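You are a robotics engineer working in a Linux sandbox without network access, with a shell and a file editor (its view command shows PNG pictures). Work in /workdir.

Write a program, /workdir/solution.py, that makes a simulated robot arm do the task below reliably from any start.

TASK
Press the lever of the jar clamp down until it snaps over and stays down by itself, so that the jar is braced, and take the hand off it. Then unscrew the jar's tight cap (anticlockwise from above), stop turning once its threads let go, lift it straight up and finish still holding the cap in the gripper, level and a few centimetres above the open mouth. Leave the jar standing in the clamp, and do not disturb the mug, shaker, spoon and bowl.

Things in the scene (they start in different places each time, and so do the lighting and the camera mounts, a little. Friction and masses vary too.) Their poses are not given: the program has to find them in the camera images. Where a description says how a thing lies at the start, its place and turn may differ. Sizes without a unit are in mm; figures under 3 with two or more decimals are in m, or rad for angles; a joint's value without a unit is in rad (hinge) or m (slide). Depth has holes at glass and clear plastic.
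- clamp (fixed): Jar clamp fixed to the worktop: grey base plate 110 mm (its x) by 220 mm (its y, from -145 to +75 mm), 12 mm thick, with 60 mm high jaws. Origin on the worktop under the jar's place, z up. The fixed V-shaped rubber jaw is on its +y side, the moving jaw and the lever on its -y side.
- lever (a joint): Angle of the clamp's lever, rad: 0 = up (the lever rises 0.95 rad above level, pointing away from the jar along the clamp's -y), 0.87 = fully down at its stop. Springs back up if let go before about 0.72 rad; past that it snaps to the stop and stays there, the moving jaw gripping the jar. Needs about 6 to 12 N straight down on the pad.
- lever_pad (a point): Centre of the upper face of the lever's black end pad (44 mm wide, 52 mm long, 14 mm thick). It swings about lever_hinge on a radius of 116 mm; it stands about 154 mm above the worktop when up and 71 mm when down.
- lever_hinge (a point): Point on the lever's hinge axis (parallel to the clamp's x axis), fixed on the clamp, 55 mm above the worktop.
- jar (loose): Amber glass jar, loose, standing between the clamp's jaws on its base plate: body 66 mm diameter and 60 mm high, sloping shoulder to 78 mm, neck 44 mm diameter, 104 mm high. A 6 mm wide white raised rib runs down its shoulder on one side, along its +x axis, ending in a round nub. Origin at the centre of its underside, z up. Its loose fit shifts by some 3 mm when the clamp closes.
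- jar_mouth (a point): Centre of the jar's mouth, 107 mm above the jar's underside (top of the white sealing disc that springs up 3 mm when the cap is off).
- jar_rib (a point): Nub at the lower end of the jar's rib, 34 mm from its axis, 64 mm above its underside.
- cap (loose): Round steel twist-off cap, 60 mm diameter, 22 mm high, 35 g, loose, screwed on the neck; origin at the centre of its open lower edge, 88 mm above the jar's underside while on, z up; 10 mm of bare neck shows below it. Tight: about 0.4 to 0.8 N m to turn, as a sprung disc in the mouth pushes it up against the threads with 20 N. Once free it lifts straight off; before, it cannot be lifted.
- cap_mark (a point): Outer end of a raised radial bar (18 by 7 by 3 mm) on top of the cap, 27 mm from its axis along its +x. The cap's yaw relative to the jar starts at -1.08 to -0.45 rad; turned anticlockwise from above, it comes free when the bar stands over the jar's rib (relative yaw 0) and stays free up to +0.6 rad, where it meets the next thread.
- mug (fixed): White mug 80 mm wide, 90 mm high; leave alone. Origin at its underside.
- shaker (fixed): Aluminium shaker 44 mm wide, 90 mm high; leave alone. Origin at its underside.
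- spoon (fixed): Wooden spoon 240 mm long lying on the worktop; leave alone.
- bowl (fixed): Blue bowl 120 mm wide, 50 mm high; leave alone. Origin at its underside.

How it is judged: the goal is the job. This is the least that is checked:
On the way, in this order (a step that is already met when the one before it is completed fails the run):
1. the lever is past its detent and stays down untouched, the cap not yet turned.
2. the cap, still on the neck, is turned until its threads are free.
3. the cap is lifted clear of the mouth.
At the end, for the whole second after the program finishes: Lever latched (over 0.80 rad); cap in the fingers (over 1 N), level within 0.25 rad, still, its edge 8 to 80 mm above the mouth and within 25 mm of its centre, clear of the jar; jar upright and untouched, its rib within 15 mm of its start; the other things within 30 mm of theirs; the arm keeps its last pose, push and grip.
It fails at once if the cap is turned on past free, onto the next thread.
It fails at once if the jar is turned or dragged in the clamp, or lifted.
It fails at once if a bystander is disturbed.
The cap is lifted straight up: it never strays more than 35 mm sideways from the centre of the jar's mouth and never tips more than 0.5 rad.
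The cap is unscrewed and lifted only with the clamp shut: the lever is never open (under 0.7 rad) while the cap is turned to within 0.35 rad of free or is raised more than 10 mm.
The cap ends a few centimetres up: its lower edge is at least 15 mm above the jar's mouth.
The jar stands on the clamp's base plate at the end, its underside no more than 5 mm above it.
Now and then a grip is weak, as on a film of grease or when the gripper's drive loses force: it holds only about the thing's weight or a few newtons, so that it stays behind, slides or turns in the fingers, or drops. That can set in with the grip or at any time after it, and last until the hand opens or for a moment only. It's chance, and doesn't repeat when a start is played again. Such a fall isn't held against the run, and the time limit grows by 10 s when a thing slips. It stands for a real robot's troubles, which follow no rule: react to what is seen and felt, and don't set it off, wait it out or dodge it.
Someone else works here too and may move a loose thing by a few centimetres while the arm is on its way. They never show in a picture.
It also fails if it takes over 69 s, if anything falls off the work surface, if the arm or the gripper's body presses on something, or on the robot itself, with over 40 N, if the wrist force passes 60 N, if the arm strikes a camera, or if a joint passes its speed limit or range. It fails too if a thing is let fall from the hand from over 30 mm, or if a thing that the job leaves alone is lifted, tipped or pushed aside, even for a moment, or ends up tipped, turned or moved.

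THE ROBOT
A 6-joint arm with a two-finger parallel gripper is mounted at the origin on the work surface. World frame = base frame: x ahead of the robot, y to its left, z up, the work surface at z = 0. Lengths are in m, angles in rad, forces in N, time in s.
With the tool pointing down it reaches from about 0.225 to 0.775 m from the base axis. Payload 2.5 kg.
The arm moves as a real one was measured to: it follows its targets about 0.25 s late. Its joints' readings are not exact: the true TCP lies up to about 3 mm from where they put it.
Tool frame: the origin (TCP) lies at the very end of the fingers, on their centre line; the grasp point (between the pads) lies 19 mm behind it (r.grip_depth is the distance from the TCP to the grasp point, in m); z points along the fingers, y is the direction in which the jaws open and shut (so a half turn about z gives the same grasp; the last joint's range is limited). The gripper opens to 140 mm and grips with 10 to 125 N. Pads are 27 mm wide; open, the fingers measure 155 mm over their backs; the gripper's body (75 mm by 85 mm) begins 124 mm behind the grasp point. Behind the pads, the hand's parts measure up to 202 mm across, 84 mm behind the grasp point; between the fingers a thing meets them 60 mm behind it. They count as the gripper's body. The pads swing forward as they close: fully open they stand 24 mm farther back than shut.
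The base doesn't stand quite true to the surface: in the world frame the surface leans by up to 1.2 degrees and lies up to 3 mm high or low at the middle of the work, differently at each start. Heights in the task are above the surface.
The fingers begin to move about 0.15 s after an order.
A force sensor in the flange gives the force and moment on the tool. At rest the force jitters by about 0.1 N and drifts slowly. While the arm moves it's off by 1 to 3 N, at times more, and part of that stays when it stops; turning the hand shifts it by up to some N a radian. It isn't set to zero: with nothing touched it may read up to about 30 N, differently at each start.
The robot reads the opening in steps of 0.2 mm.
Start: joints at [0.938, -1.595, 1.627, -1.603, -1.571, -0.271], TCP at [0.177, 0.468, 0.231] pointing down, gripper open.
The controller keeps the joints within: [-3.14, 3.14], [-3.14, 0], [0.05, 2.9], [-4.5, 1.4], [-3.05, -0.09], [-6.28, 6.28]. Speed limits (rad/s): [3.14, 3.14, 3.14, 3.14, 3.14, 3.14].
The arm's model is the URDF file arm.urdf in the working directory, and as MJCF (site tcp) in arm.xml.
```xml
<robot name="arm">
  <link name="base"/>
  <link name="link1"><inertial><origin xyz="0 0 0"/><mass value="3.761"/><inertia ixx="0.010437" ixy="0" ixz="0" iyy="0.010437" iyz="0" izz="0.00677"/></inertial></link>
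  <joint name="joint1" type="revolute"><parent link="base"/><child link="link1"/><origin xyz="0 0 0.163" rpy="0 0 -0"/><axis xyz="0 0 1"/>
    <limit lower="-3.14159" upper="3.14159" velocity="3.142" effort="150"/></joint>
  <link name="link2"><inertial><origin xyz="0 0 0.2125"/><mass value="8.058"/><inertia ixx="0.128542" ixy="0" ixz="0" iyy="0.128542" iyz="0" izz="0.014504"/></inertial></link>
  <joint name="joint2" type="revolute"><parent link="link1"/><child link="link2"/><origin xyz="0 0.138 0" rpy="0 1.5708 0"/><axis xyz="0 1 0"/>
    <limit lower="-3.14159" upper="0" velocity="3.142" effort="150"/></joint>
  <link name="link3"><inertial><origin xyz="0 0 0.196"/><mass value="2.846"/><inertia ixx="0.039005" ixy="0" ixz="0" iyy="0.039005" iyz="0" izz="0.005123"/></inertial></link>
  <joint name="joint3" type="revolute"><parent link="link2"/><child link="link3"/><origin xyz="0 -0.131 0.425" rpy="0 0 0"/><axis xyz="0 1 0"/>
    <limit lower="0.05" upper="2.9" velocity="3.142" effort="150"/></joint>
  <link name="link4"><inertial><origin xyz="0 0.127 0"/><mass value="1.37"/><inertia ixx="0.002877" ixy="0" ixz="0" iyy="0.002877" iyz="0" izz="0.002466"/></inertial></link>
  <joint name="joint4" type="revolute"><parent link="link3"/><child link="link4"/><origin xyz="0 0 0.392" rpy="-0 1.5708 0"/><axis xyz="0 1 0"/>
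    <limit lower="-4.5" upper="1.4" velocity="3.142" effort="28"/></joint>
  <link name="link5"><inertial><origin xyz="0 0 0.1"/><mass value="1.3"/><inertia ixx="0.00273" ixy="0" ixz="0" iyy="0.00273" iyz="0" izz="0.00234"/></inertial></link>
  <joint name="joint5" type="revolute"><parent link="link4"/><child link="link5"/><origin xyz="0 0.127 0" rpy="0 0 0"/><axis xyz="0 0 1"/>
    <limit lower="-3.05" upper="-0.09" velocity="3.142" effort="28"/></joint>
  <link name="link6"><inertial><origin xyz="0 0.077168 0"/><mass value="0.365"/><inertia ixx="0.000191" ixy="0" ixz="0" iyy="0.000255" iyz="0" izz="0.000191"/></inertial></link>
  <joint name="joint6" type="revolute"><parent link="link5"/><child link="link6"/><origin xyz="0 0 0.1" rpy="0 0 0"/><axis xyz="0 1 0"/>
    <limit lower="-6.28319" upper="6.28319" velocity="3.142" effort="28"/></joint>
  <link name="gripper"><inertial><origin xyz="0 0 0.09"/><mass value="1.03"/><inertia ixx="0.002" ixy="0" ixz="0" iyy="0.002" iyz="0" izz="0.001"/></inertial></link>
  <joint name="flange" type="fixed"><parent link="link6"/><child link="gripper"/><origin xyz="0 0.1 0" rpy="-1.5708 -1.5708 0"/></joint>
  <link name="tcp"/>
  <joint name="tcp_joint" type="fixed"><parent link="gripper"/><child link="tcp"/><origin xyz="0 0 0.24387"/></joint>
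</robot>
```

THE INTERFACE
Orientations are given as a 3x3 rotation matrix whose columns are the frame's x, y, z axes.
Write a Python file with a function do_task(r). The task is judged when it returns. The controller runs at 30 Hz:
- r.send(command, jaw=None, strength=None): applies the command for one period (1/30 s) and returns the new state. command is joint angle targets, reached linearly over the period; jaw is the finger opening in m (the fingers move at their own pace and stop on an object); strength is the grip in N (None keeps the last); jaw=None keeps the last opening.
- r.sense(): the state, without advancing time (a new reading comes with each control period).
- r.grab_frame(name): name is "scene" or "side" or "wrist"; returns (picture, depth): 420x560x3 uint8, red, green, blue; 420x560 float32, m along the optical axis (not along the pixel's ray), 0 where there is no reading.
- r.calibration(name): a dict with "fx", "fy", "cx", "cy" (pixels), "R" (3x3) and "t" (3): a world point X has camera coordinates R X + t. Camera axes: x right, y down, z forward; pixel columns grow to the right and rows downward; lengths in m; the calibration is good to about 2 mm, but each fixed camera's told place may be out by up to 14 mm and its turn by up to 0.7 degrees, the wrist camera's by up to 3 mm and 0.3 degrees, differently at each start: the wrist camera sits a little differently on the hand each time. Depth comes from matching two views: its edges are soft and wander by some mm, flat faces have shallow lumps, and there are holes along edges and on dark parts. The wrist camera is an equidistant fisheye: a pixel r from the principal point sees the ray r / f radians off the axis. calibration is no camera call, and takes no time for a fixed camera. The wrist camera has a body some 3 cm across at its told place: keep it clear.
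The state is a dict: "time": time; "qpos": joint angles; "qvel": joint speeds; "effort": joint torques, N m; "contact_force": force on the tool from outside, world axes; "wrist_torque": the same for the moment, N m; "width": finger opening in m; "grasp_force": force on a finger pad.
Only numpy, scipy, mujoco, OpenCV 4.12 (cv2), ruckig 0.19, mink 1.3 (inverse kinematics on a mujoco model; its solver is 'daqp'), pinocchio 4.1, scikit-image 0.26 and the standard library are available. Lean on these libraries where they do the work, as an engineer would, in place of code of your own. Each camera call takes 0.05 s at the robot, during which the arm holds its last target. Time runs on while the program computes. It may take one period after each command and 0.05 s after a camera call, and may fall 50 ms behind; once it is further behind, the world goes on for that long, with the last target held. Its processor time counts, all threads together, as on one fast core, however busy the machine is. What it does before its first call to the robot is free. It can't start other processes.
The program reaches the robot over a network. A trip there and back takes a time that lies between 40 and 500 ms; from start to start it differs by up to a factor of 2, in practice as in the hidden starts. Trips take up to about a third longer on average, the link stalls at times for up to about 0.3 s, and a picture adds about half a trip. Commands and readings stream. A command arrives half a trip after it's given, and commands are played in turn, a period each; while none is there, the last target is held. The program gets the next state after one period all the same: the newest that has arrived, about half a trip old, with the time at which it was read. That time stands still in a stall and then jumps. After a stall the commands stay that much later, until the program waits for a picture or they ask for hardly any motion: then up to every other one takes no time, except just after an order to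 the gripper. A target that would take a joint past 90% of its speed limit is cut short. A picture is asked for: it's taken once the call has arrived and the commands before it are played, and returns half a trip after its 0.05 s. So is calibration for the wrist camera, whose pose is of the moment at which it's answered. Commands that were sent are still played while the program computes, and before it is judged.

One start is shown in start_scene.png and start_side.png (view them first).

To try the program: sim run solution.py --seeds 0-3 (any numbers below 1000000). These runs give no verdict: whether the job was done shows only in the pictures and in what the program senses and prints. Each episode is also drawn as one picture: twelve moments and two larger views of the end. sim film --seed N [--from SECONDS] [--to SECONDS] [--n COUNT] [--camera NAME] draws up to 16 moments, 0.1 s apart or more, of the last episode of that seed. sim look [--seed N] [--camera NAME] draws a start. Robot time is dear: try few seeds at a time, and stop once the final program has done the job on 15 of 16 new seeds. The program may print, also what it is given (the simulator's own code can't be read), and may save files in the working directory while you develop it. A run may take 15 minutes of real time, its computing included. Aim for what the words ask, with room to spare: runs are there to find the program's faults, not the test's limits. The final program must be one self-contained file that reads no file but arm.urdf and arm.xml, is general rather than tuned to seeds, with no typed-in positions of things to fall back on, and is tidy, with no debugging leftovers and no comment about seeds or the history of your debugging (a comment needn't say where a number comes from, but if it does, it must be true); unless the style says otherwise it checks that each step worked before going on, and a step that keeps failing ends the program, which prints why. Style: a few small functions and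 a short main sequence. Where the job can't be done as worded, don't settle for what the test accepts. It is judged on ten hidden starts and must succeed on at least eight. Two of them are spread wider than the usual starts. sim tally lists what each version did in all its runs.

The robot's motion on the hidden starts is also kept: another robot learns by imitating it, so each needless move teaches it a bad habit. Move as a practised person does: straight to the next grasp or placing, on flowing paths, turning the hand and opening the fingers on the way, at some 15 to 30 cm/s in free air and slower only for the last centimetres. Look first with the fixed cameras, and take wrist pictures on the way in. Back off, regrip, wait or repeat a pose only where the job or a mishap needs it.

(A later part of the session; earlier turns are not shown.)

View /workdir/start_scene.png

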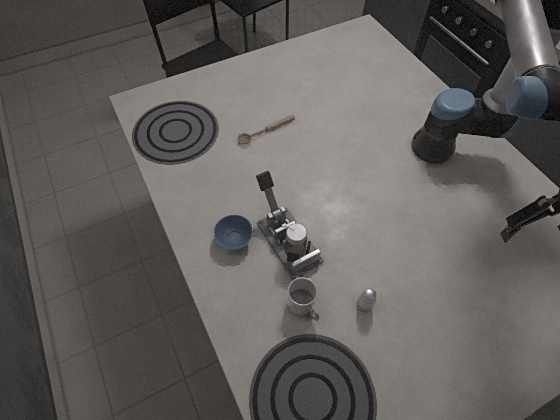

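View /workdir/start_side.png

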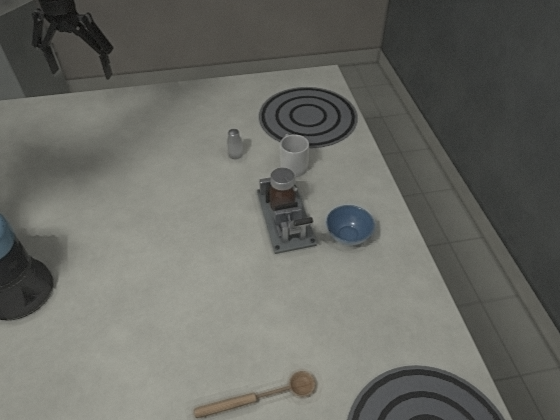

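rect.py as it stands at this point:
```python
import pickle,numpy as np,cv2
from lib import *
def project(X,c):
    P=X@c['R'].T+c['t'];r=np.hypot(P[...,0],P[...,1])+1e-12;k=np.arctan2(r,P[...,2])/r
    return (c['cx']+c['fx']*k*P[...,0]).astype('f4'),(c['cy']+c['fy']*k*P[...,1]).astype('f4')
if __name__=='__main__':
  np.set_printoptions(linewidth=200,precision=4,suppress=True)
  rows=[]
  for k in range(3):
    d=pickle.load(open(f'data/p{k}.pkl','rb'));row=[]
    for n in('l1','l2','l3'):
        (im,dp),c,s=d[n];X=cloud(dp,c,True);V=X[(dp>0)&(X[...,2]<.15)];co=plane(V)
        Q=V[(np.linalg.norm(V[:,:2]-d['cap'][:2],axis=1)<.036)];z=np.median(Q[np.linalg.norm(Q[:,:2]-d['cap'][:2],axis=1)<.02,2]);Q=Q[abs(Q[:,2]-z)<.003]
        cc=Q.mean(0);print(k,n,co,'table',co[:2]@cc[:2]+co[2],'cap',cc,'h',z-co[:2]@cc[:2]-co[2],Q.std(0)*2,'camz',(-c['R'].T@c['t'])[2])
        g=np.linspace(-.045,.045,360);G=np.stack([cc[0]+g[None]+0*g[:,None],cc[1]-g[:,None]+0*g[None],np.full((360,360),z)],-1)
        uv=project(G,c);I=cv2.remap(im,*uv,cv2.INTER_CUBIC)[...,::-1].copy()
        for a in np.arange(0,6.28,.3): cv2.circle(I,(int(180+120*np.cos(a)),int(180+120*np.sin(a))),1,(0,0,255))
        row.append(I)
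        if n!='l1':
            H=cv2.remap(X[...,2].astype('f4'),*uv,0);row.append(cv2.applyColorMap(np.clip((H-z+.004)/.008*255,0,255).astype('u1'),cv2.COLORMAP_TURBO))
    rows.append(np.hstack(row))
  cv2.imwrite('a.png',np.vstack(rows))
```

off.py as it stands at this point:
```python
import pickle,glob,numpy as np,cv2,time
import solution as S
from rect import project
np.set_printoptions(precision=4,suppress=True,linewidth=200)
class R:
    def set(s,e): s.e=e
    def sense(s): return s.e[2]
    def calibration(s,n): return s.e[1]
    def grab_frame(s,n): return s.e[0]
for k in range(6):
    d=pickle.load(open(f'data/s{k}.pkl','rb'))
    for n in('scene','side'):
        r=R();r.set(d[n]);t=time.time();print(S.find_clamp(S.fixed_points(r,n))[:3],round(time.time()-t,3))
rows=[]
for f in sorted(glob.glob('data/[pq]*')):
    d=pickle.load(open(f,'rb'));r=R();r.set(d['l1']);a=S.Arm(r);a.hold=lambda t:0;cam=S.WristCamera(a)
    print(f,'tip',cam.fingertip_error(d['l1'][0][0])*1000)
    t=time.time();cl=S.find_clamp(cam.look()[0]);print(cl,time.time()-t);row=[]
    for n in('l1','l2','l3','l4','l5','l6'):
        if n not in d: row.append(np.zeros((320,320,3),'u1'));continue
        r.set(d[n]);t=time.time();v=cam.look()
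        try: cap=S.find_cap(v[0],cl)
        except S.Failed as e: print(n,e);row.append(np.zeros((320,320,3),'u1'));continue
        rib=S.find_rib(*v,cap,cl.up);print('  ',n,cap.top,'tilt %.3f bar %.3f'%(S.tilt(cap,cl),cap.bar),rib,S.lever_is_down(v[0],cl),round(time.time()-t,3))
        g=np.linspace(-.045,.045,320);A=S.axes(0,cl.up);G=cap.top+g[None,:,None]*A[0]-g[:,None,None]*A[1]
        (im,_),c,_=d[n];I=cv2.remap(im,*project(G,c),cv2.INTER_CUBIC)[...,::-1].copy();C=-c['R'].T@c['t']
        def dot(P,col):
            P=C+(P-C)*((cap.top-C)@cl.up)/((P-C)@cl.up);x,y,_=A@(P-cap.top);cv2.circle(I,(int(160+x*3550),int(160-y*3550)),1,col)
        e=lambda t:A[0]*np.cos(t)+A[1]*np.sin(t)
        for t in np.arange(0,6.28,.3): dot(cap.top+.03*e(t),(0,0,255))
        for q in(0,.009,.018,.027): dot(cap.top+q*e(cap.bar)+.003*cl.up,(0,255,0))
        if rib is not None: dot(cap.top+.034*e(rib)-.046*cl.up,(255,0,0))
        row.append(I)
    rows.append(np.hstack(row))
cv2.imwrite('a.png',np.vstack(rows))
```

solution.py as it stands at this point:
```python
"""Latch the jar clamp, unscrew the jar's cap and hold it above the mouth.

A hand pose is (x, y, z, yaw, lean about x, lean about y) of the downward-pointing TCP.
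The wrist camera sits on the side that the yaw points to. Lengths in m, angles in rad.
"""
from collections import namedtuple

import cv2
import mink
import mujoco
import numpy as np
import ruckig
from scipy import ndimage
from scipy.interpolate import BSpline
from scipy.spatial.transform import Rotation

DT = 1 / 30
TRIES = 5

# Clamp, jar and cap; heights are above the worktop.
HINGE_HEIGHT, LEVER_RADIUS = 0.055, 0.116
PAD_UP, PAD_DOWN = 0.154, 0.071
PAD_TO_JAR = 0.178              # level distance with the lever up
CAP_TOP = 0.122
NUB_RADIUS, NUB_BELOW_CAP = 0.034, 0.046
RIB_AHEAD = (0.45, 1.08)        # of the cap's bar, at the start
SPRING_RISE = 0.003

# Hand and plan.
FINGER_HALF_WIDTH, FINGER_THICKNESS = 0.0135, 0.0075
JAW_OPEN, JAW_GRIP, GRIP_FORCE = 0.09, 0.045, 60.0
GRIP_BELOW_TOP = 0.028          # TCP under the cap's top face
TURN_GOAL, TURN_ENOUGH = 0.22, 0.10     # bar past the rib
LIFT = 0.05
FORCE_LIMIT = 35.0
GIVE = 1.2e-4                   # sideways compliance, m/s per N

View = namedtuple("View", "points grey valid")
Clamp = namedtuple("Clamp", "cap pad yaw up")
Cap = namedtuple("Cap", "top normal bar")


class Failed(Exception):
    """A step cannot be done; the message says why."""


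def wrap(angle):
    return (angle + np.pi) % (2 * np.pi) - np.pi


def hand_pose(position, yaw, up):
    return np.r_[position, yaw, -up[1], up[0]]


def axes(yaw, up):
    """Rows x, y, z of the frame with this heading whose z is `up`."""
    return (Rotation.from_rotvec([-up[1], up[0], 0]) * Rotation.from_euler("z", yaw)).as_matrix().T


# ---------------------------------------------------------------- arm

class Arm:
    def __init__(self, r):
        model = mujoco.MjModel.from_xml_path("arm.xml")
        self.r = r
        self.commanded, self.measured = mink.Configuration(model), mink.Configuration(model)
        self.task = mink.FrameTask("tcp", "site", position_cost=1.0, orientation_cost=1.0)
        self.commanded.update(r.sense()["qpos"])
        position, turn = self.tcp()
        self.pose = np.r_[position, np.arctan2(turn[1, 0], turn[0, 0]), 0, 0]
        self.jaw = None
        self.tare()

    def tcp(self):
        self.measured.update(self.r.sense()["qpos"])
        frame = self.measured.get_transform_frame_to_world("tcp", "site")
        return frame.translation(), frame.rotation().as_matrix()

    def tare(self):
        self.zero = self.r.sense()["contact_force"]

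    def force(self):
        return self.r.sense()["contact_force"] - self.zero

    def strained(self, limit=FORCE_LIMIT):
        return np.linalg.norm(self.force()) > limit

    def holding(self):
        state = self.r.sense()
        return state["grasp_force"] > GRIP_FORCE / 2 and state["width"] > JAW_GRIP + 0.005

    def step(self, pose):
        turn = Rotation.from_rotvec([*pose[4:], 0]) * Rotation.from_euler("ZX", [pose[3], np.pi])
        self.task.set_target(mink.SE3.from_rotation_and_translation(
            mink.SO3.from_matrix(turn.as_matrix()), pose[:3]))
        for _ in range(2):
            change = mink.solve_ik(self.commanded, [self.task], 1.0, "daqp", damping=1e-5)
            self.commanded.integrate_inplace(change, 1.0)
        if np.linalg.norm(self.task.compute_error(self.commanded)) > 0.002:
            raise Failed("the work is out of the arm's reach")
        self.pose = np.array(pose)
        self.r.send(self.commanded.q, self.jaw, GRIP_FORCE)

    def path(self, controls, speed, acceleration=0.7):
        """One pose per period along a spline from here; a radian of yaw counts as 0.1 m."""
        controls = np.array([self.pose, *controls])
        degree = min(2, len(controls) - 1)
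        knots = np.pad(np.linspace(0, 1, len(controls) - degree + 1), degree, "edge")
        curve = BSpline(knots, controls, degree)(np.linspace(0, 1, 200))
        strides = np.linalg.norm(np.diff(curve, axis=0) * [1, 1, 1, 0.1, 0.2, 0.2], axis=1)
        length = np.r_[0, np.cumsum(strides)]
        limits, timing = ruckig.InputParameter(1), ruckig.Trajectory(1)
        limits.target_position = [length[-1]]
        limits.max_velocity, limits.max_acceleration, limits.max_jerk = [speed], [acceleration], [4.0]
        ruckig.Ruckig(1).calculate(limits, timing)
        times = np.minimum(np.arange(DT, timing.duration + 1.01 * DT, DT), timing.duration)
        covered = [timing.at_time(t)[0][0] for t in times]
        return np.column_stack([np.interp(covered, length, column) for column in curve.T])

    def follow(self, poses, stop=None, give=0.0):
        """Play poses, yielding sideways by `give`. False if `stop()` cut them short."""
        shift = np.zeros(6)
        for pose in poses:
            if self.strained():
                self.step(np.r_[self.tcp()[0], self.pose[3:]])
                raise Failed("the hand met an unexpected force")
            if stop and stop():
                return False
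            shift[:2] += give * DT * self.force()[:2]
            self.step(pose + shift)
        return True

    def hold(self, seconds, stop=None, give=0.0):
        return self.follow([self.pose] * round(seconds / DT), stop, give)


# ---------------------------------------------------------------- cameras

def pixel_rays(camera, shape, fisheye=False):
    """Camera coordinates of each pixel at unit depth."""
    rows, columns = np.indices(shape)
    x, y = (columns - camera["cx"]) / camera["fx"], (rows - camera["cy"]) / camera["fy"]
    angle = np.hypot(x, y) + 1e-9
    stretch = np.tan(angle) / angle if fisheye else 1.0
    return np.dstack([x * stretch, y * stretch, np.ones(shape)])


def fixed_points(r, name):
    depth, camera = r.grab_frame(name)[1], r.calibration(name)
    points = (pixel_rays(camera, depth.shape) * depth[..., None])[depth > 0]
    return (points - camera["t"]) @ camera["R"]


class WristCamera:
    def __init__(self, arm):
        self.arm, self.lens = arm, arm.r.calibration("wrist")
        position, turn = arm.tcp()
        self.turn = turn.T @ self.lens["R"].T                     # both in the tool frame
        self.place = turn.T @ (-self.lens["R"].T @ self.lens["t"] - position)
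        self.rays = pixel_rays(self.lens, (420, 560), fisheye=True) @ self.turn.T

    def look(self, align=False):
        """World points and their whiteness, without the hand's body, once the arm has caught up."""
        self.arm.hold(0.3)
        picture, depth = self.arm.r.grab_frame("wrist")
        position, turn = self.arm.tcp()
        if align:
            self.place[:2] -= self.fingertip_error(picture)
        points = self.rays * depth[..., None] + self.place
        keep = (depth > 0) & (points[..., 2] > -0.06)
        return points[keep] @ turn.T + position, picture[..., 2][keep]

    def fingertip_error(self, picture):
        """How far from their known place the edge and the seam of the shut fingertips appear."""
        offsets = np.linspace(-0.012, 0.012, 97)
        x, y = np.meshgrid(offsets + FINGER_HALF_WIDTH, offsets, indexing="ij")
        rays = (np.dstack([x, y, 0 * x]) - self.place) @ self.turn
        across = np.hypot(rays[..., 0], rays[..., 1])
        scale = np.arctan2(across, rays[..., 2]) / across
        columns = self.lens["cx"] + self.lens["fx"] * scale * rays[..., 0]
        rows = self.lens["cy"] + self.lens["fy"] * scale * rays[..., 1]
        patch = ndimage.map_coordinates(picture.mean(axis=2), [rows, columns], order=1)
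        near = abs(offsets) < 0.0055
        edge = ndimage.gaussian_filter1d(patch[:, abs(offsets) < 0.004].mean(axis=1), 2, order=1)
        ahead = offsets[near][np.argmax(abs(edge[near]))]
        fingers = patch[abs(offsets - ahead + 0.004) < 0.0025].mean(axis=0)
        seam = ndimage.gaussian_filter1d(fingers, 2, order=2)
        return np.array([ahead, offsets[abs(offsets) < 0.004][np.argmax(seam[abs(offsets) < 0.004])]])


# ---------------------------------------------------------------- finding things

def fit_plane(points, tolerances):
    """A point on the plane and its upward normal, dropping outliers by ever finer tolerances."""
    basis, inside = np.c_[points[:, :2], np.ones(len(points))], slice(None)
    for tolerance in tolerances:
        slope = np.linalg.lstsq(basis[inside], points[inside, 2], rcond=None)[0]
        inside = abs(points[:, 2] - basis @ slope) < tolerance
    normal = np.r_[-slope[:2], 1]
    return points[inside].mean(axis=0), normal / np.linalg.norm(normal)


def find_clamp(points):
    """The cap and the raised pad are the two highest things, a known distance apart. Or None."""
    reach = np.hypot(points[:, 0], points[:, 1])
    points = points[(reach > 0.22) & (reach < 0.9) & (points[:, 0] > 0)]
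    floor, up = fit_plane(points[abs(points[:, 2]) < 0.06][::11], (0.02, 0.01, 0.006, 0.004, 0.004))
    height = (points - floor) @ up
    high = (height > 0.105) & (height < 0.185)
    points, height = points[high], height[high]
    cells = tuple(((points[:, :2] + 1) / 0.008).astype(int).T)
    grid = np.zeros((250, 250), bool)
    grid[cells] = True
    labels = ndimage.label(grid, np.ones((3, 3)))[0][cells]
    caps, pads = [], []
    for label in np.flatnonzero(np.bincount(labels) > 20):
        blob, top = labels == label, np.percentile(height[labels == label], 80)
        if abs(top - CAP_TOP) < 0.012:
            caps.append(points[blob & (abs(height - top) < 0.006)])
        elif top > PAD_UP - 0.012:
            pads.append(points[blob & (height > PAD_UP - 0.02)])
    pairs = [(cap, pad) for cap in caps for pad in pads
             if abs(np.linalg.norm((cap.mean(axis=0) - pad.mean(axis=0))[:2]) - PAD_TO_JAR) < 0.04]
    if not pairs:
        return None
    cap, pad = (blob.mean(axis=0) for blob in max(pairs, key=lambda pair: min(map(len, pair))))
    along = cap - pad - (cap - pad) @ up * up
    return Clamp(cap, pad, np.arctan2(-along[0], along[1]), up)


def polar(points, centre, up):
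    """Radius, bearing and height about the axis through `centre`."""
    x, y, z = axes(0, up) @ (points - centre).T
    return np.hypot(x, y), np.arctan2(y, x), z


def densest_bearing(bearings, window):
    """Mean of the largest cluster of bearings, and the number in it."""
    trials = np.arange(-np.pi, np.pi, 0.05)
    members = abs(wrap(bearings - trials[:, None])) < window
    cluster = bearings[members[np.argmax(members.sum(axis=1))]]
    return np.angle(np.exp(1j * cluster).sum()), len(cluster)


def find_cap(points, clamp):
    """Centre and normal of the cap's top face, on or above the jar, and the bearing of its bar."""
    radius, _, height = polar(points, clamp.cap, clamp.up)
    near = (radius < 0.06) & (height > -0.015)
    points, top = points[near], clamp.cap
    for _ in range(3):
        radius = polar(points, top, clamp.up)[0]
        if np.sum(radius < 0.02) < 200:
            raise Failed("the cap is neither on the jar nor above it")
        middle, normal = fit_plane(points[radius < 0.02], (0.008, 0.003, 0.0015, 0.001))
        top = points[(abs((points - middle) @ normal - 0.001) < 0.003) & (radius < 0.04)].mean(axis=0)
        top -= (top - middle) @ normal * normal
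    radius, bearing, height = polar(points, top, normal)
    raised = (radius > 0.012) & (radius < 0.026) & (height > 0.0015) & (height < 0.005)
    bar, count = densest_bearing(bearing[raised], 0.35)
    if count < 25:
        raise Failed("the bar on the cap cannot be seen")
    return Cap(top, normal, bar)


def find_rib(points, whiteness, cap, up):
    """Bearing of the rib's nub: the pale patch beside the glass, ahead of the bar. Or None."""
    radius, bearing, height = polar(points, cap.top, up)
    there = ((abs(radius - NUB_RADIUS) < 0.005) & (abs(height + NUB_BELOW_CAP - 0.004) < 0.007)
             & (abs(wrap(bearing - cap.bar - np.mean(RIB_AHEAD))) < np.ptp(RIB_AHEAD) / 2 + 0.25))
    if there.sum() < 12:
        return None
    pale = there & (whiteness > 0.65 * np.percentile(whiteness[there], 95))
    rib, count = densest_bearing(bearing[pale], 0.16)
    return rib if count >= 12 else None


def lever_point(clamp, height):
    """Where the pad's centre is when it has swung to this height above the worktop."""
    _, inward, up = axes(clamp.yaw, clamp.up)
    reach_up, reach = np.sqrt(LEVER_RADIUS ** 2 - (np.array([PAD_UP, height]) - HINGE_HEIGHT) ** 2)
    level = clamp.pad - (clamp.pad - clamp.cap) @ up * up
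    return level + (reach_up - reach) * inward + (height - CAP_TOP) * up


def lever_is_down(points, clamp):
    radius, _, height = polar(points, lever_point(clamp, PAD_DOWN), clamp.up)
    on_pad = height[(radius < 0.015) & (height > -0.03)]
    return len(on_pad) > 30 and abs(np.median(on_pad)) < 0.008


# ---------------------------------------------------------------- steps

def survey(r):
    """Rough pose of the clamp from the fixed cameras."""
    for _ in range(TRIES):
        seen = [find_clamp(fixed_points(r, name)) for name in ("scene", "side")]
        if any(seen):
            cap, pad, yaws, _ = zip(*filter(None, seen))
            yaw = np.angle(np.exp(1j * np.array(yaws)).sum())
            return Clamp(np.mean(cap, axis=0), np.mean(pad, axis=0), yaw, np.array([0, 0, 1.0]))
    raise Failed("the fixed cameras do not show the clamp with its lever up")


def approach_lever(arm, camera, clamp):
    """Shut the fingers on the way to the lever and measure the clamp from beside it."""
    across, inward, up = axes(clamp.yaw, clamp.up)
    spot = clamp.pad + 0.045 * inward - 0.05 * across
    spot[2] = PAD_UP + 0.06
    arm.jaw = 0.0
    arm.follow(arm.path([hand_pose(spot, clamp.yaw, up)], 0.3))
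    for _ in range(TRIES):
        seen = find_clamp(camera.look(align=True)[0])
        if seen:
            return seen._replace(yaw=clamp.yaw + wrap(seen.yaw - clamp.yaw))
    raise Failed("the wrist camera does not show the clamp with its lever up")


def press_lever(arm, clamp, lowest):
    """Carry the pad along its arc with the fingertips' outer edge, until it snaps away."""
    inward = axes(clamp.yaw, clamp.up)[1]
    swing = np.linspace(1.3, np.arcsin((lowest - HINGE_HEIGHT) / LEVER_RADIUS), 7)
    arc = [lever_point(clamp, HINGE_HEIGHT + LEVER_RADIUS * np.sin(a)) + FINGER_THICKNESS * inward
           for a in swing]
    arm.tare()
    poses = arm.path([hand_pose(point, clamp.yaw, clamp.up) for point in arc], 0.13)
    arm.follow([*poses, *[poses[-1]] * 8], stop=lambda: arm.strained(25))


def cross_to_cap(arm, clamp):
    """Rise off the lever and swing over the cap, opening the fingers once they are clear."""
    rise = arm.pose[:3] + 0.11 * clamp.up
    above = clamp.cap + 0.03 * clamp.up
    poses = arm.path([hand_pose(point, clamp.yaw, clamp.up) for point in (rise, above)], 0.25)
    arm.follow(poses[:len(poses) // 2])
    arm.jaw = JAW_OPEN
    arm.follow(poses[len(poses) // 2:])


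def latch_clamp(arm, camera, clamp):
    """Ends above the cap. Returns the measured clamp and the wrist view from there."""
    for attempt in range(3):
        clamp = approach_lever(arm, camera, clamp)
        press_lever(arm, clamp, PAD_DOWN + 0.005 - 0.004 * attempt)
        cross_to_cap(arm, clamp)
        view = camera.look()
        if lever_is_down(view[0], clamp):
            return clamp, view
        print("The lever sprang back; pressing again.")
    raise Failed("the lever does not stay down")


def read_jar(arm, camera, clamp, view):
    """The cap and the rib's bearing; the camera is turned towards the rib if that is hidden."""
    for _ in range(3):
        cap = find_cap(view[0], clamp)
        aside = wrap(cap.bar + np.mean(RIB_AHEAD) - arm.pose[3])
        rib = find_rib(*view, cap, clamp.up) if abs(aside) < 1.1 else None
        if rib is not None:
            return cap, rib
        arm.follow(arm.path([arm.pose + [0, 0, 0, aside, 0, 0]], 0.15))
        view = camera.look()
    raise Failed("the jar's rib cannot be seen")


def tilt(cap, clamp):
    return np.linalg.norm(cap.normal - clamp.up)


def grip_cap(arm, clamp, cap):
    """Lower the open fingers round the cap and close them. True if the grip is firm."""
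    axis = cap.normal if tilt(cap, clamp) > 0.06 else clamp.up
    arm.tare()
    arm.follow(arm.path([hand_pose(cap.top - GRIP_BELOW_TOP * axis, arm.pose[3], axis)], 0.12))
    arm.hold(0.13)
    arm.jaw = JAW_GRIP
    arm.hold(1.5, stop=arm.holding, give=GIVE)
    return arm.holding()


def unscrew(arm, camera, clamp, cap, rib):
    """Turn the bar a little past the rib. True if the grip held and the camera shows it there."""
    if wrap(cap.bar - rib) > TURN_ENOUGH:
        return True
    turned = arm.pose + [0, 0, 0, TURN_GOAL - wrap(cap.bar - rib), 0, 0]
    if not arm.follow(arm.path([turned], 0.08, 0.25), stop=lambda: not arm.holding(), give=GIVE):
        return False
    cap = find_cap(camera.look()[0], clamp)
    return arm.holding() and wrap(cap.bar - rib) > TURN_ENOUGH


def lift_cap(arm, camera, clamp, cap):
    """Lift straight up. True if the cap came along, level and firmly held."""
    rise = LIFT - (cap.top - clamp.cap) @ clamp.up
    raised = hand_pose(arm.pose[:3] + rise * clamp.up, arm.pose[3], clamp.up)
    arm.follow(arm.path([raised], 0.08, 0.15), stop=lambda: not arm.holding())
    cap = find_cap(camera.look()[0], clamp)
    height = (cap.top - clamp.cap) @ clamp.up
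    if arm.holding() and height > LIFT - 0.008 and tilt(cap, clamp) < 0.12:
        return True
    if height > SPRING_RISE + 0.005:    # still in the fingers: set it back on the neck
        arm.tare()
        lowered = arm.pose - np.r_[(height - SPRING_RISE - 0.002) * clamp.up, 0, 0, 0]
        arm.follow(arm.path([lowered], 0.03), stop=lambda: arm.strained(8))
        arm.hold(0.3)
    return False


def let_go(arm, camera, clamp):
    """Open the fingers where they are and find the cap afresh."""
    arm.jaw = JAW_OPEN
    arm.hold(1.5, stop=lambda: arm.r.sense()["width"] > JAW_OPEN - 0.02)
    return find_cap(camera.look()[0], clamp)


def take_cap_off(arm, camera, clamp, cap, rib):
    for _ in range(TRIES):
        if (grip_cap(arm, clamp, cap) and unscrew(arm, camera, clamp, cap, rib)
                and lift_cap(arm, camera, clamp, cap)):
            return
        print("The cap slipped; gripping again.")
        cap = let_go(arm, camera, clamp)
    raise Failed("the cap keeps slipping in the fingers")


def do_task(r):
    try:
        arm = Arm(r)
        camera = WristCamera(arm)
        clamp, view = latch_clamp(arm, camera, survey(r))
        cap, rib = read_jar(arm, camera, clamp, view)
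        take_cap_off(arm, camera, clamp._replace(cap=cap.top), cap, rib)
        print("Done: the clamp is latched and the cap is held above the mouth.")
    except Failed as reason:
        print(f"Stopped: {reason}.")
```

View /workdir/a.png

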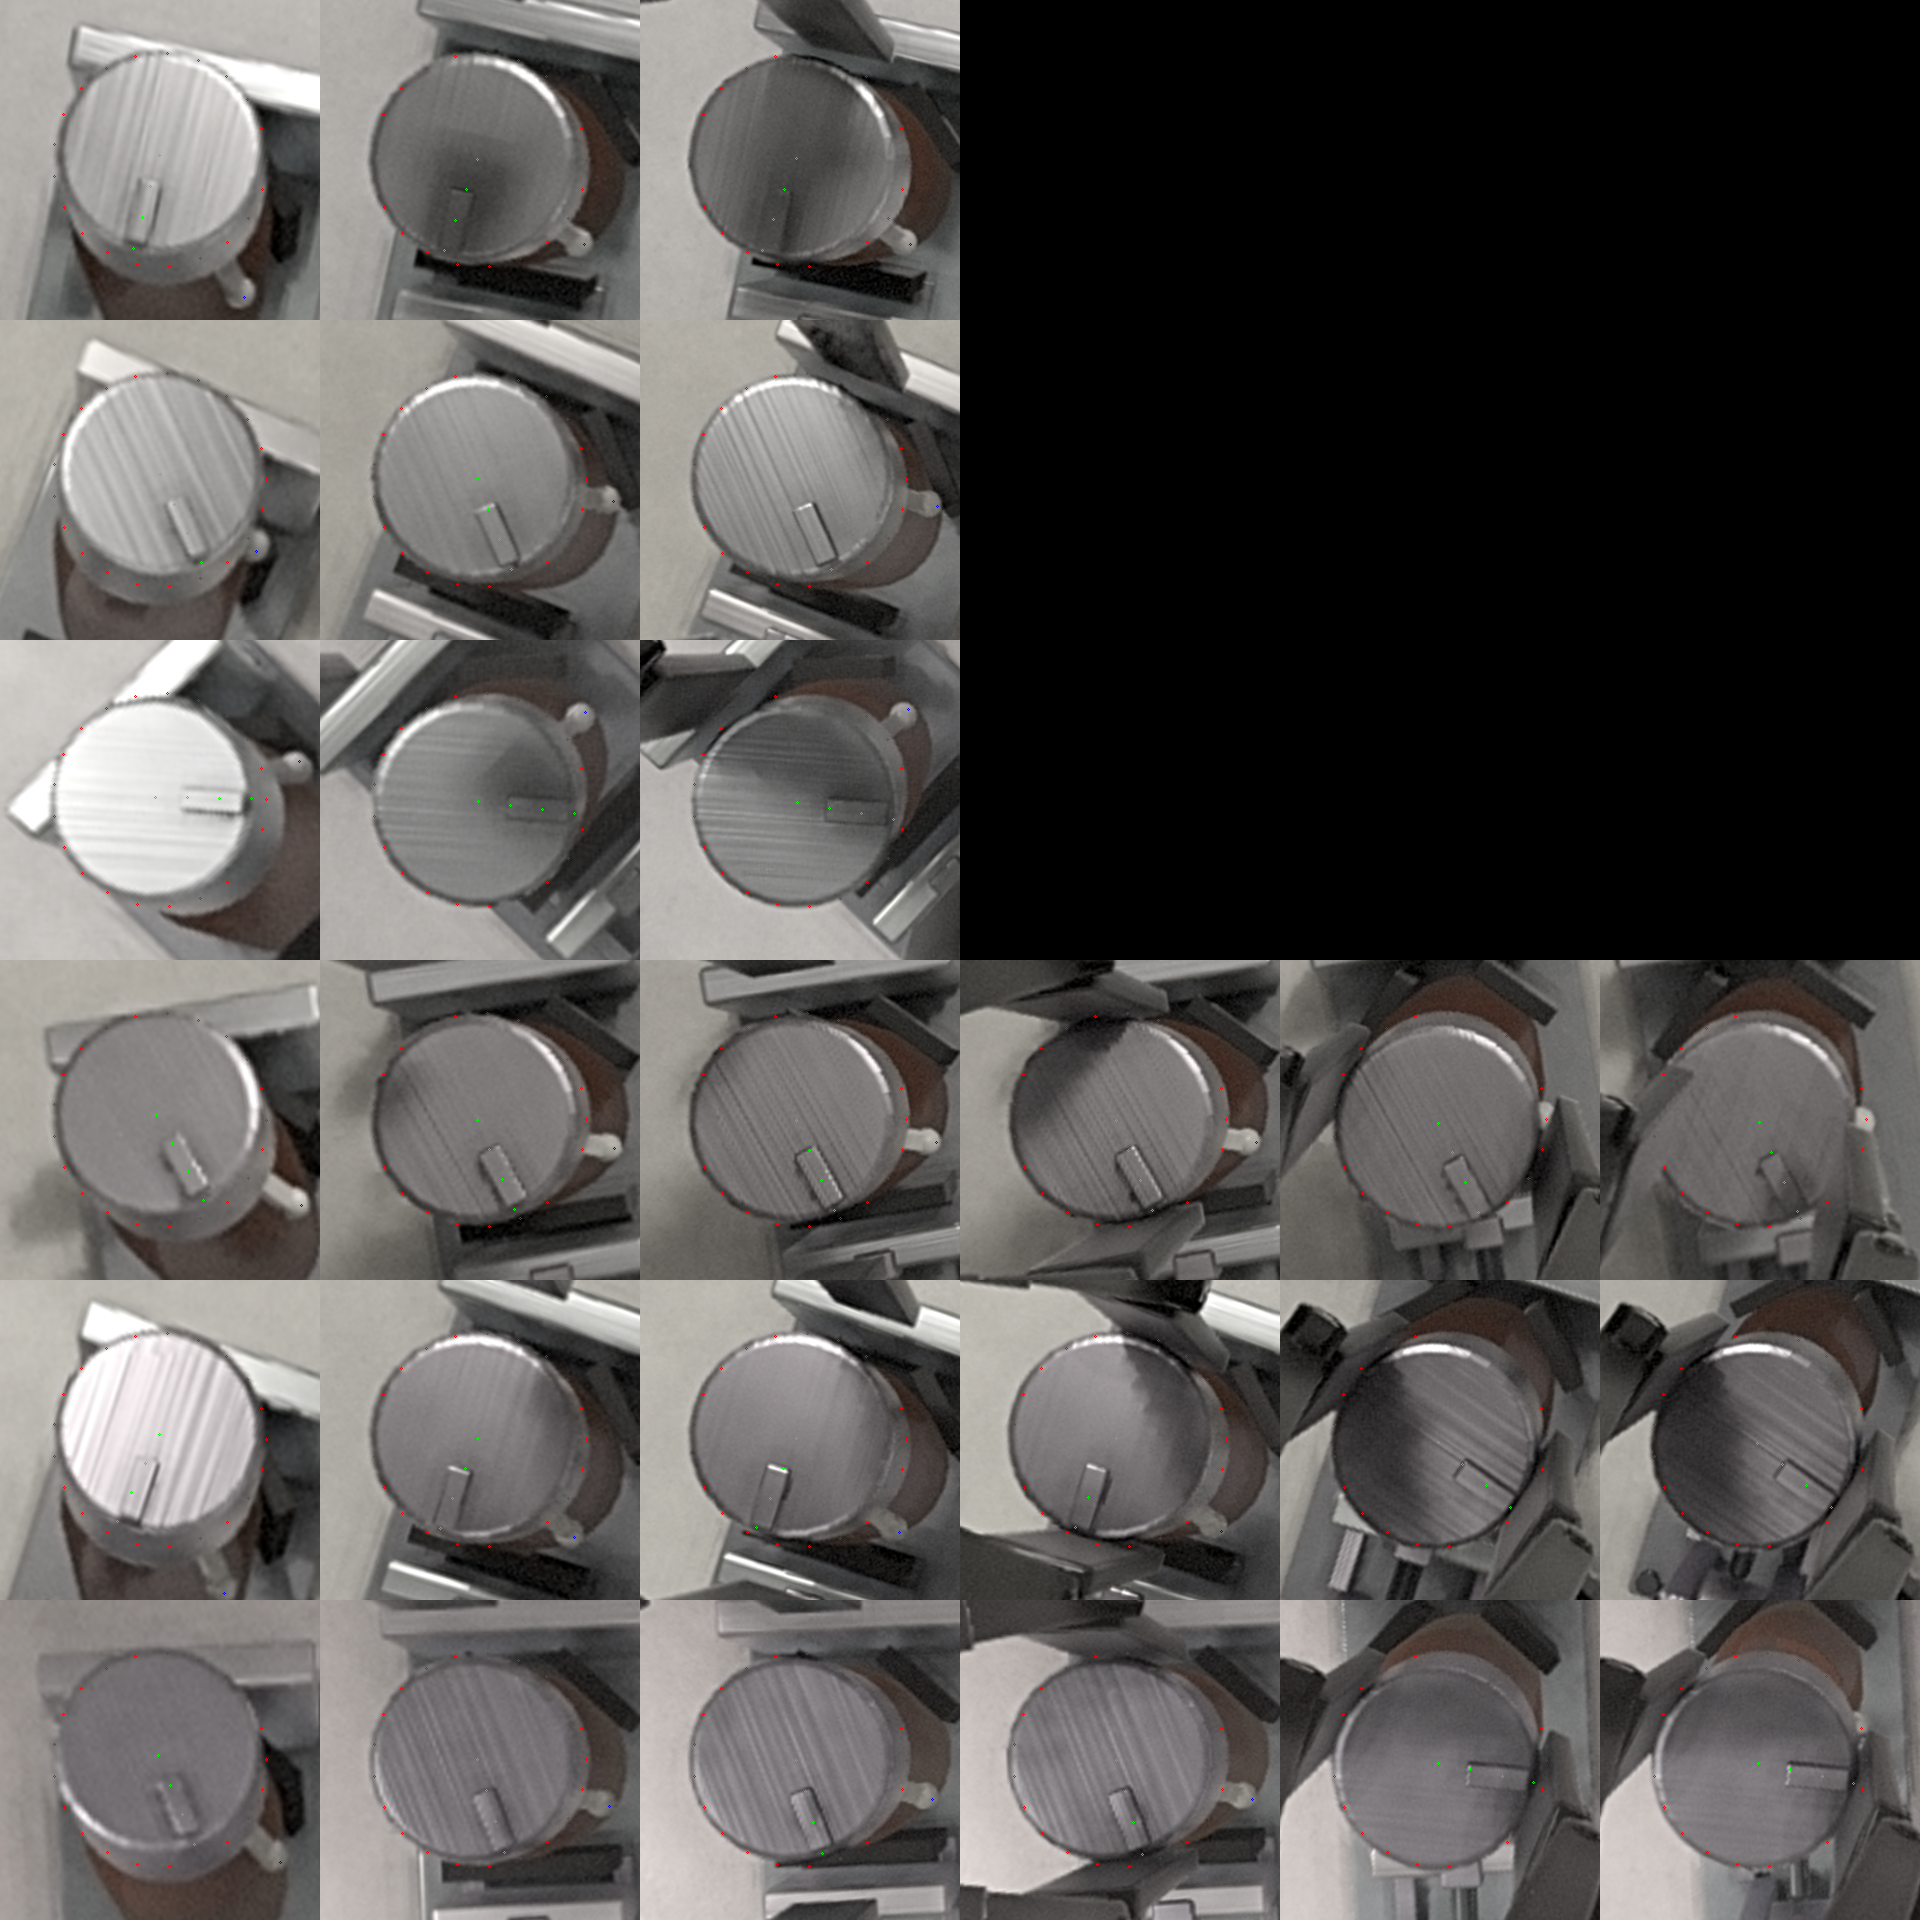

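```bash
cd /workdir; cat > off2.py <<'E'
import pickle,glob,numpy as np,cv2,sys
import solution as S
from rect import project
from scipy import ndimage
np.set_printoptions(precision=2,suppress=True,linewidth=200)
class R:
    def set(s,e): s.e=e
    def sense(s): return s.e[2]
    def calibration(s,n): return s.e[1]
    def grab_frame(s,n): return s.e[0]
def truth(im,c,cap,up):
    g=im.astype('f4').mean(2);A=S.axes(0,up);C=-c['R'].T@c['t'];far=np.arctan2(*(cap.top-C)[1::-1])
    t=far+np.linspace(-1.3,1.3,60);E=np.outer(np.cos(t),A[0])+np.outer(np.sin(t),A[1]);best=(0,)
    for dx in np.arange(-.004,.004,.0002):
        for dy in np.arange(-.004,.004,.0002):
            o=cap.top+dx*A[0]+dy*A[1]-.002*up
            v=cv2.remap(g,*project(o+np.stack([E*.0295,E*.0305]),c),1);s=np.sqrt(abs(v[0]-v[1])).mean()
            if s>best[0]:best=(s,o)
    q=np.linspace(-.017,.017,80);sc=[];an=cap.bar+np.arange(-.25,.25,.005)
    for a in an:
        B=S.axes(a,up);v=cv2.remap(g,*project(best[1]+q[None,:,None]*B[0]+q[:,None,None]*B[1],c),1).mean(1);sc.append(np.var(np.diff(v)))
    return best[1],an[np.argmax(sc)],far
if __name__=='__main__':
  out=[]
  for f in sorted(glob.glob('data/[pq]*')):
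    d=pickle.load(open(f,'rb'));r=R();r.set(d['l1']);a=S.Arm(r);a.hold=lambda t:0;cam=S.WristCamera(a)
    cl=S.find_clamp(cam.look()[0])
    for n in('l2','l3','l4','l5','l6'):
        if n not in d: continue
        r.set(d[n]);v=cam.look();cap=S.find_cap(v[0],cl);o,bar,far=truth(d[n][0][0],d[n][1],cap,cl.up)
        B=S.axes(far+np.pi,cl.up)[:2];P=v[0];rad,_,h=S.polar(P,cap.top,cl.up);row=[*(B@(cap.top-o)*1000),cap.bar-bar]
        for lo in(-.001,-.0005,0):
            row+=[*(B@(P[(rad<.04)&(h>lo)&(h<.005)].mean(0)-o)*1000)]
        rb=S.find_rib(*v,cap,cl.up)
        print(f,n,np.array(row),rb and round(rb-bar,2));out.append(row)
  print(np.mean(out,0),'\n',np.std(out,0))
E
python off2.py
```

```text
data/p0.pkl l2 [ 1.71 -0.08 -0.1   1.21 -0.23  0.84 -0.82  0.42 -1.84] 1.0
data/p0.pkl l3 [ 2.21  0.31 -0.14  1.91  0.06  1.63 -0.26  1.65 -0.92] 0.97
data/p1.pkl l2 [ 0.86  0.93 -0.05  0.85  0.71  1.17  0.35  2.01 -0.39] 1.11
data/p1.pkl l3 [ 0.69  0.83 -0.04  0.54  0.72  0.5   0.55  0.87  0.29] 1.1
data/p2.pkl l2 [ 1.28 -0.01 -0.06  1.22 -0.42  1.25 -0.68  1.49 -1.32] 0.74
data/p2.pkl l3 [ 1.84  0.04 -0.11  1.76 -0.09  1.73 -0.27  2.22 -0.57] 0.75
data/q-20.pkl l2 [ 1.39 -0.25 -0.11  1.22 -0.6   1.21 -0.82  1.48 -1.89] 0.75
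data/q-20.pkl l3 [ 2.17 -0.36 -0.11  2.1  -0.43  2.02 -0.69  1.98 -1.66] 0.76
data/q-20.pkl l4 [ 2.2  -0.16 -0.13  2.06 -0.36  2.08 -0.62  2.48 -1.44] 0.75
data/q-20.pkl l5 [ 0.55 -1.09 -0.09 -0.01 -1.13 -0.57 -1.36 -1.34 -1.94] None
data/q-20.pkl l6 [ 0.38  0.11 -0.1  -0.37  0.02 -1.01 -0.03 -2.41 -0.4 ] None
data/q141.pkl l2 [ 1.79  0.44 -0.07  1.68  0.22  1.84 -0.13  1.75 -1.29] 0.94
data/q141.pkl l3 [ 2.55 -0.54 -0.2   2.4  -0.63  2.35 -0.79  2.39 -1.87] 0.85
data/q141.pkl l4 [ 2.85 -0.26 -0.13  2.62 -0.72  2.63 -1.25  2.84 -2.48] 0.95
data/q141.pkl l5 [ 2.28 -0.09 -0.1   2.47 -0.52  2.99 -1.34  3.62 -2.88] None
data/q141.pkl l6 [ 2.28 -0.08 -0.11  2.03 -0.42  1.94 -1.    2.11 -2.37] None
data/q49.pkl l2 [ 2.02 -0.26 -0.1   1.72 -0.51  1.62 -0.72  1.49 -1.09] 0.75
data/q49.pkl l3 [ 2.19 -0.15 -0.11  1.94 -0.36  1.95 -0.77  2.18 -1.84] 0.74
data/q49.pkl l4 [ 2.77 -0.59 -0.12  2.49 -0.74  2.44 -1.01  2.64 -1.93] 0.74
data/q49.pkl l5 [ 2.41 -0.42 -0.1   2.31 -0.54  2.18 -0.85  2.38 -1.69] None
data/q49.pkl l6 [ 2.41 -0.41 -0.1   2.35 -0.54  2.37 -0.79  2.44 -1.68] None
[ 1.85 -0.1  -0.1   1.64 -0.31  1.58 -0.63  1.65 -1.49] 
 [0.71 0.45 0.03 0.81 0.44 0.97 0.49 1.33 0.75]
```

```bash
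cd /workdir; python - <<'E'
s=open('solution.py').read()
a=s.index('class WristCamera');b=s.index('# ---------------------------------------------------------------- finding')
s=s[:a]+'''class WristCamera:
    def __init__(self, arm):
        self.arm, self.lens = arm, arm.r.calibration("wrist")
        position, turn = arm.tcp()
        self.turn = turn.T @ self.lens["R"].T                     # both in the tool frame
        self.place = turn.T @ (-self.lens["R"].T @ self.lens["t"] - position)
        self.rays = pixel_rays(self.lens, (420, 560), fisheye=True) @ self.turn.T

    def look(self, align=False):
        """A picture taken as the arm catches up. With the fingers shut, `align` trues the mount."""
        self.arm.hold(0.3)
        picture, depth = self.arm.r.grab_frame("wrist")
        position, turn = self.arm.tcp()
        grey = picture.mean(axis=2)
        if align:
            self.place[:2] -= self.fingertip_error(grey)
        points = self.rays * depth[..., None] + self.place
        keep = (depth > 0) & (points[..., 2] > -0.06)             # not the hand's body
        return View(points[keep] @ turn.T + position, grey[keep], turn @ self.place + position,
                    lambda world: self.sample(grey, (world - position) @ turn))

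    def sample(self, grey, tool_points):
        """Brightness of the picture where these points appear."""
        x, y, z = np.moveaxis((tool_points - self.place) @ self.turn, -1, 0)
        scale = np.arctan2(np.hypot(x, y), z) / np.hypot(x, y)
        rows = self.lens["cy"] + self.lens["fy"] * scale * y
        columns = self.lens["cx"] + self.lens["fx"] * scale * x
        return ndimage.map_coordinates(grey, [rows, columns], order=1)

    def fingertip_error(self, grey):
        """How far from their known place the edge and the seam of the shut fingertips appear."""
        offsets = np.linspace(-0.012, 0.012, 97)
        near = abs(offsets) < 0.0045
        x, y = np.meshgrid(offsets + FINGER_HALF_WIDTH, offsets, indexing="ij")
        patch = self.sample(grey, np.dstack([x, y, 0 * x]))
        edge = ndimage.gaussian_filter1d(patch[:, near].mean(axis=1), 2, order=1)
        ahead = offsets[near][np.argmax(abs(edge[near]))]
        fingers = patch[abs(offsets - ahead + 0.004) < 0.0025].mean(axis=0)
        seam = ndimage.gaussian_filter1d(fingers, 2, order=2)
        return np.array([ahead, offsets[near][np.argmax(seam[near])]])


'''+s[b:]
s=s.replace('import cv2\n','').replace('"points grey valid"','"points brightness eye brightness_at"')
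s=s.replace('CAP_TOP = 0.122','CAP_TOP, CAP_RADIUS, CAP_BEVEL = 0.122, 0.030, 0.002')
s=s.replace('''def find_cap(points, clamp):''','''def centre_on_rim(view, top, normal):
    """Depth frays at edges, so fit the cap's far rim in the picture for the exact centre."""
    away = top - view.eye
    x, y, _ = axes(np.arctan2(away[1], away[0]), normal)
    arc = np.linspace(-1.3, 1.3, 40)
    spokes = np.outer(np.cos(arc), x) + np.outer(np.sin(arc), y)
    shifts = np.arange(-0.0025, 0.0026, 0.00025)
    centres = np.array([top + (a + 0.0015) * x + b * y for a in shifts for b in shifts])
    inner, outer = (view.brightness_at(centres[:, None] - CAP_BEVEL * normal + radius * spokes)
                    for radius in (CAP_RADIUS - 0.0005, CAP_RADIUS + 0.0005))
    return centres[np.argmax(np.sqrt(abs(outer - inner)).sum(axis=1))]


def find_cap(view, clamp):''')
s=s.replace('''polar(points, clamp.cap, clamp.up)
    near = (radius < 0.06) & (height > -0.015)
    points, top = points[near], clamp.cap''','''polar(view.points, clamp.cap, clamp.up)
    points, top = view.points[(radius < 0.06) & (height > -0.015)], clamp.cap''')
s=s.replace('''    radius, bearing, height = polar(points, top, normal)
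''','''    top = centre_on_rim(view, top, normal)
    radius, bearing, height = polar(points, top, normal)
''')
s=s.replace('def find_rib(points, whiteness, cap, up)','def find_rib(view, cap, up)').replace('polar(points, cap.top, up)','polar(view.points, cap.top, up)').replace('whiteness','view.brightness')
s=s.replace('def lever_is_down(points,','def lever_is_down(view,').replace('polar(points, lever_point','polar(view.points, lever_point')
s=s.replace('camera.look(align=True)[0]','camera.look(align=True).points').replace('look()[0]','look()').replace('view[0]','view').replace('*view, cap','view, cap')
open('solution.py','w').write(s)
E
sed -i 's/S.find_cap(v\[0\]/S.find_cap(v/; s/find_rib(\*v/find_rib(v/; s/is_down(v\[0\]/is_down(v/; s/fingertip_error(d\[.l1.\]\[0\]\[0\])/fingertip_error(d["l1"][0][0].mean(2))/' off.py off2.py; python off2.py | cut -c1-42,76-; python off.py | tail -16
cat > mk.py <<'E'
import sys
src=open('solution.py').read()+'''

import pickle as _p
_task=do_task
class _Tap:
    def __init__(s,r): s.r=r; s.log=[]; s.pics=[]; s.notes=[]
    def sense(s): return s.r.sense()
    def calibration(s,n): return s.r.calibration(n)
    def grab_frame(s,n):
        f=s.r.grab_frame(n)
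        if n=='wrist': s.pics.append((f,s.r.sense()))
        return f
    def send(s,q,jaw=None,strength=None):
        st=s.r.send(q,jaw,strength); s.log.append((np.array(q),jaw,st)); return st
def do_task(r):
    t=_Tap(r); np.set_printoptions(precision=4,suppress=True); g=globals()
    def spy(name,show):
        f=g[name]
        def w(*a,**k):
            o=f(*a,**k); print('%.2f'%r.sense()['time'],name,show(o,a)); t.notes.append((name,r.sense()['time'])); return o
        g[name]=w
    spy('survey',lambda o,a:(o.cap,round(float(o.yaw),2)))
    spy('approach_lever',lambda o,a:(o.cap,round(float(o.yaw),2),a[1].place*1000))
    spy('find_cap',lambda o,a:'%s bar %.3f tilt %.3f F %s grip %.0f'%(o.top,o.bar,tilt(o,a[1]),(r.sense()['contact_force']-t.log[0][2]['contact_force']).round(),r.sense()['grasp_force']))
    spy('find_rib',lambda o,a:o and 'rib %.3f rel %.3f'%(o,wrap(a[1].bar-o)))
    #HOOK
    _task(t)
    _p.dump((t.log,t.pics,t.notes),open('runs/%d.pkl'%abs(t.log[0][2]['contact_force'][0]*1e4),'wb')); print('log',int(abs(t.log[0][2]['contact_force'][0]*1e4)))
'''
if len(sys.argv)>1: src=src.replace('    #HOOK',open(sys.argv[1]).read())
open('t.py','w').write(src)
E
mkdir -p runs; python mk.py; sim run t.py --seeds 3-6
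```

```text
data/p0.pkl l2 [ 0.25 -0.13 -0.01  1.25 -0
data/p0.pkl l3 [ 0.25 -0.13 -0.02  1.94  0
data/p1.pkl l2 [-0.18 -0.09  0.03  0.83  0
data/p1.pkl l3 [0.45 0.01 0.03 0.8  0.85 0
data/p2.pkl l2 [-0.28 -0.03 -0.01  1.15 -0
data/p2.pkl l3 [ 0.   -0.   -0.03  1.91 -0
data/q-20.pkl l2 [ 0.19 -0.21 -0.04  1.27 77
data/q-20.pkl l3 [-0.   -0.    0.01  2.18 77
data/q-20.pkl l4 [ 0.2  -0.03 -0.03  2.05 77
data/q-20.pkl l5 [ 0.51  2.28 -0.04  0.21 ne
data/q-20.pkl l6 [ 0.25 -0.14 -0.12 -0.5  ne
data/q141.pkl l2 [ 0.   -0.   -0.07  1.39 89
data/q141.pkl l3 [ 0.19  0.07  0.01  2.28 96
data/q141.pkl l4 [ 0.26 -0.12  0.01  2.51 99
data/q141.pkl l5 [ 0.28 -0.05  0.01  2.47 ne
data/q141.pkl l6 [ 0.07 -0.44  0.02  2.04 ne
data/q49.pkl l2 [ 0.43 -0.37 -0.01  1.63 -8
data/q49.pkl l3 [ 0.19 -0.21  0.    1.93 -7
data/q49.pkl l4 [ 0.19 -0.21  0.01  2.4  -7
data/q49.pkl l5 [ 0.44 -0.46  0.01  2.35 -e
data/q49.pkl l6 [ 0.45 -0.01  0.    2.39 -e
[ 0.2  -0.01 -0.01  1.64 -0.16  1.58 -0.49
 [0.2  0.53 0.03 0.79 0.53 0.94 0.6  1.32 
data/q141.pkl tip [3.5  1.75]
Clamp(cap=array([0.5791, 0.1353, 0.1212]), pad=array([ 0.5246, -0.0348,  0.154 ]), yaw=np.float64(-0.31113790529512075), up=array([ 0.0006, -0.0172,  0.9999])) 0.0220944881439209
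   l1 [0.5803 0.1381 0.1215] tilt 0.034 bar -2.041 -0.9882317755410609 False 0.026
   l2 [0.5774 0.1413 0.1222] tilt 0.011 bar -1.862 -0.9064428013046175 True 0.027
   l3 [0.5776 0.1421 0.1224] tilt 0.007 bar -1.867 -0.9190073363904009 True 0.03
   l4 [0.5773 0.1409 0.1225] tilt 0.016 bar -1.870 -0.8952429365402774 True 0.028
   l5 [0.5793 0.1451 0.1235] tilt 0.016 bar -0.613 None False 0.026
   l6 [0.5787 0.143  0.1716] tilt 0.017 bar -0.592 None False 0.027
data/q49.pkl tip [2.   0.75]
Clamp(cap=array([0.5846, 0.0417, 0.1256]), pad=array([ 0.5931, -0.1349,  0.1619]), yaw=np.float64(0.045518293934038556), up=array([0.0137, 0.0024, 0.9999])) 0.0223696231842041
   l1 [0.5828 0.0451 0.1259] tilt 0.015 bar -1.172 -0.4300677181175059 False 0.027
   l2 [0.5819 0.0494 0.1256] tilt 0.012 bar -1.202 -0.41605339499515764 True 0.027
   l3 [0.5823 0.0489 0.1254] tilt 0.015 bar -1.184 -0.41580888537875765 True 0.029
   l4 [0.5822 0.049  0.1255] tilt 0.011 bar -1.172 -0.41599482676435356 True 0.028
   l5 [0.5824 0.0508 0.1262] tilt 0.015 bar -0.096 None False 0.029
   l6 [0.582  0.0496 0.1747] tilt 0.011 bar -0.099 None False 0.027
seed 3: ran (14.81 s)
  peaks (forces smoothed over 0.04 s; joint_speed as a share of its limit): {'wrist_N': 21.3, 'joint_speed': 0.25}
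  printed:
    0.38 survey (array([ 0.5886, -0.0236,  0.1117]), 0.17)
    4.01 approach_lever (array([ 0.5836, -0.0272,  0.122 ]), 0.17, array([  66.3353,   -0.4463, -224.0157]))
    8.21 find_cap [ 0.5806 -0.0201  0.1217] bar -1.076 tilt 0.016 F [-0. -2. -1.] grip 0
    8.21 find_rib rib -0.295 rel -0.781
    11.76 find_cap [ 0.5832 -0.0188  0.1223] bar -0.131 tilt 0.012 F [-6.  1. 20.] grip 60
    13.47 find_cap [ 0.5798 -0.0203  0.1703] bar -0.055 tilt 0.004 F [ 0. -0. -1.] grip 60
    Done: the clamp is latched and the cap is held above the mouth.
    log 34596
seed 4: ran (21.82 s)
  peaks (forces smoothed over 0.04 s; joint_speed as a share of its limit): {'wrist_N': 20.79, 'joint_speed': 0.25}
  printed:
    0.60 survey (array([0.5758, 0.0451, 0.1264]), 0.06)
    3.97 approach_lever (array([0.581 , 0.0428, 0.1254]), 0.05, array([  64.5846,   -1.1926, -224.0155]))
    8.38 find_cap [0.5793 0.0513 0.1255] bar -1.205 tilt 0.012 F [ 1.  4. -0.] grip 0
    8.38 find_rib rib -0.413 rel -0.792
    The cap slipped; gripping again.
    11.08 find_cap [0.5797 0.0514 0.1255] bar -1.199 tilt 0.011 F [0. 4. 0.] grip 0
    The cap slipped; gripping again.
    13.10 find_cap [0.5799 0.0514 0.1255] bar -1.211 tilt 0.014 F [ 0.  3. -0.] grip 0
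    15.98 find_cap [0.5798 0.0508 0.1266] bar -0.207 tilt 0.010 F [-5. -1. 20.] grip 61
    16.90 find_cap [0.5791 0.0506 0.1289] bar -0.156 tilt 0.011 F [ 0. -0. -1.] grip 3
    The cap slipped; gripping again.
    17.86 find_cap [0.5788 0.0509 0.1285] bar -0.152 tilt 0.013 F [ 0.  0. -0.] grip 0
    20.45 find_cap [0.5786 0.0511 0.1749] bar -0.161 tilt 0.005 F [ 1.  1. -0.] grip 60
    Done: the clamp is latched and the cap is held above the mouth.
    log 88371
seed 5: ran (14.53 s)
  peaks (forces smoothed over 0.04 s; joint_speed as a share of its limit): {'wrist_N': 20.2, 'joint_speed': 0.25}
  printed:
    0.57 survey (array([0.5784, 0.137 , 0.1306]), -0.29)
    3.58 approach_lever (array([0.575 , 0.1376, 0.1211]), -0.3, array([  63.3325,   -1.6922, -224.0193]))
    7.85 find_cap [0.5749 0.1453 0.1222] bar -1.836 tilt 0.014 F [ 3. -2. -0.] grip 0
    7.85 find_rib rib -0.931 rel -0.905
    11.51 find_cap [0.5759 0.1454 0.1234] bar -0.737 tilt 0.008 F [-1. -1. 20.] grip 60
    13.20 find_cap [0.5747 0.145  0.1711] bar -0.738 tilt 0.006 F [ 1. -0. -1.] grip 60
    Done: the clamp is latched and the cap is held above the mouth.
    log 18011
seed 6: ran (18.16 s)
  peaks (forces smoothed over 0.04 s; joint_speed as a share of its limit): {'wrist_N': 22.15, 'joint_speed': 0.25}
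  printed:
    0.47 survey (array([0.5059, 0.073 , 0.1316]), 0.45)
    3.73 approach_lever (array([0.5003, 0.071 , 0.129 ]), 0.41, array([  66.835 ,   -2.1947, -224.0158]))
    7.95 find_cap [0.4957 0.0777 0.1293] bar -0.433 tilt 0.018 F [ 2. -2.  1.] grip 0
    7.95 find_rib rib 0.163 rel -0.595
    The cap slipped; gripping again.
    10.48 find_cap [0.496  0.077  0.1295] bar -0.362 tilt 0.015 F [ 2. -2.  1.] grip 0
    The cap slipped; gripping again.
    12.42 find_cap [0.4963 0.0773 0.1295] bar -0.419 tilt 0.008 F [ 1. -2.  0.] grip 0
    15.12 find_cap [0.4953 0.0768 0.1301] bar 0.429 tilt 0.011 F [-8.  0. 21.] grip 60
    16.82 find_cap [0.4949 0.0784 0.1784] bar 0.299 tilt 0.009 F [-0. -0. -0.] grip 60
    Done: the clamp is latched and the cap is held above the mouth.
    log 37812
seed 3 drawn, picture: /workdir/pics/film_16_3.png
seed 4 drawn, picture: /workdir/pics/film_16_4.png
seed 5 drawn, picture: /workdir/pics/film_16_5.png
seed 6 drawn, picture: /workdir/pics/film_16_6.png
4 run
```

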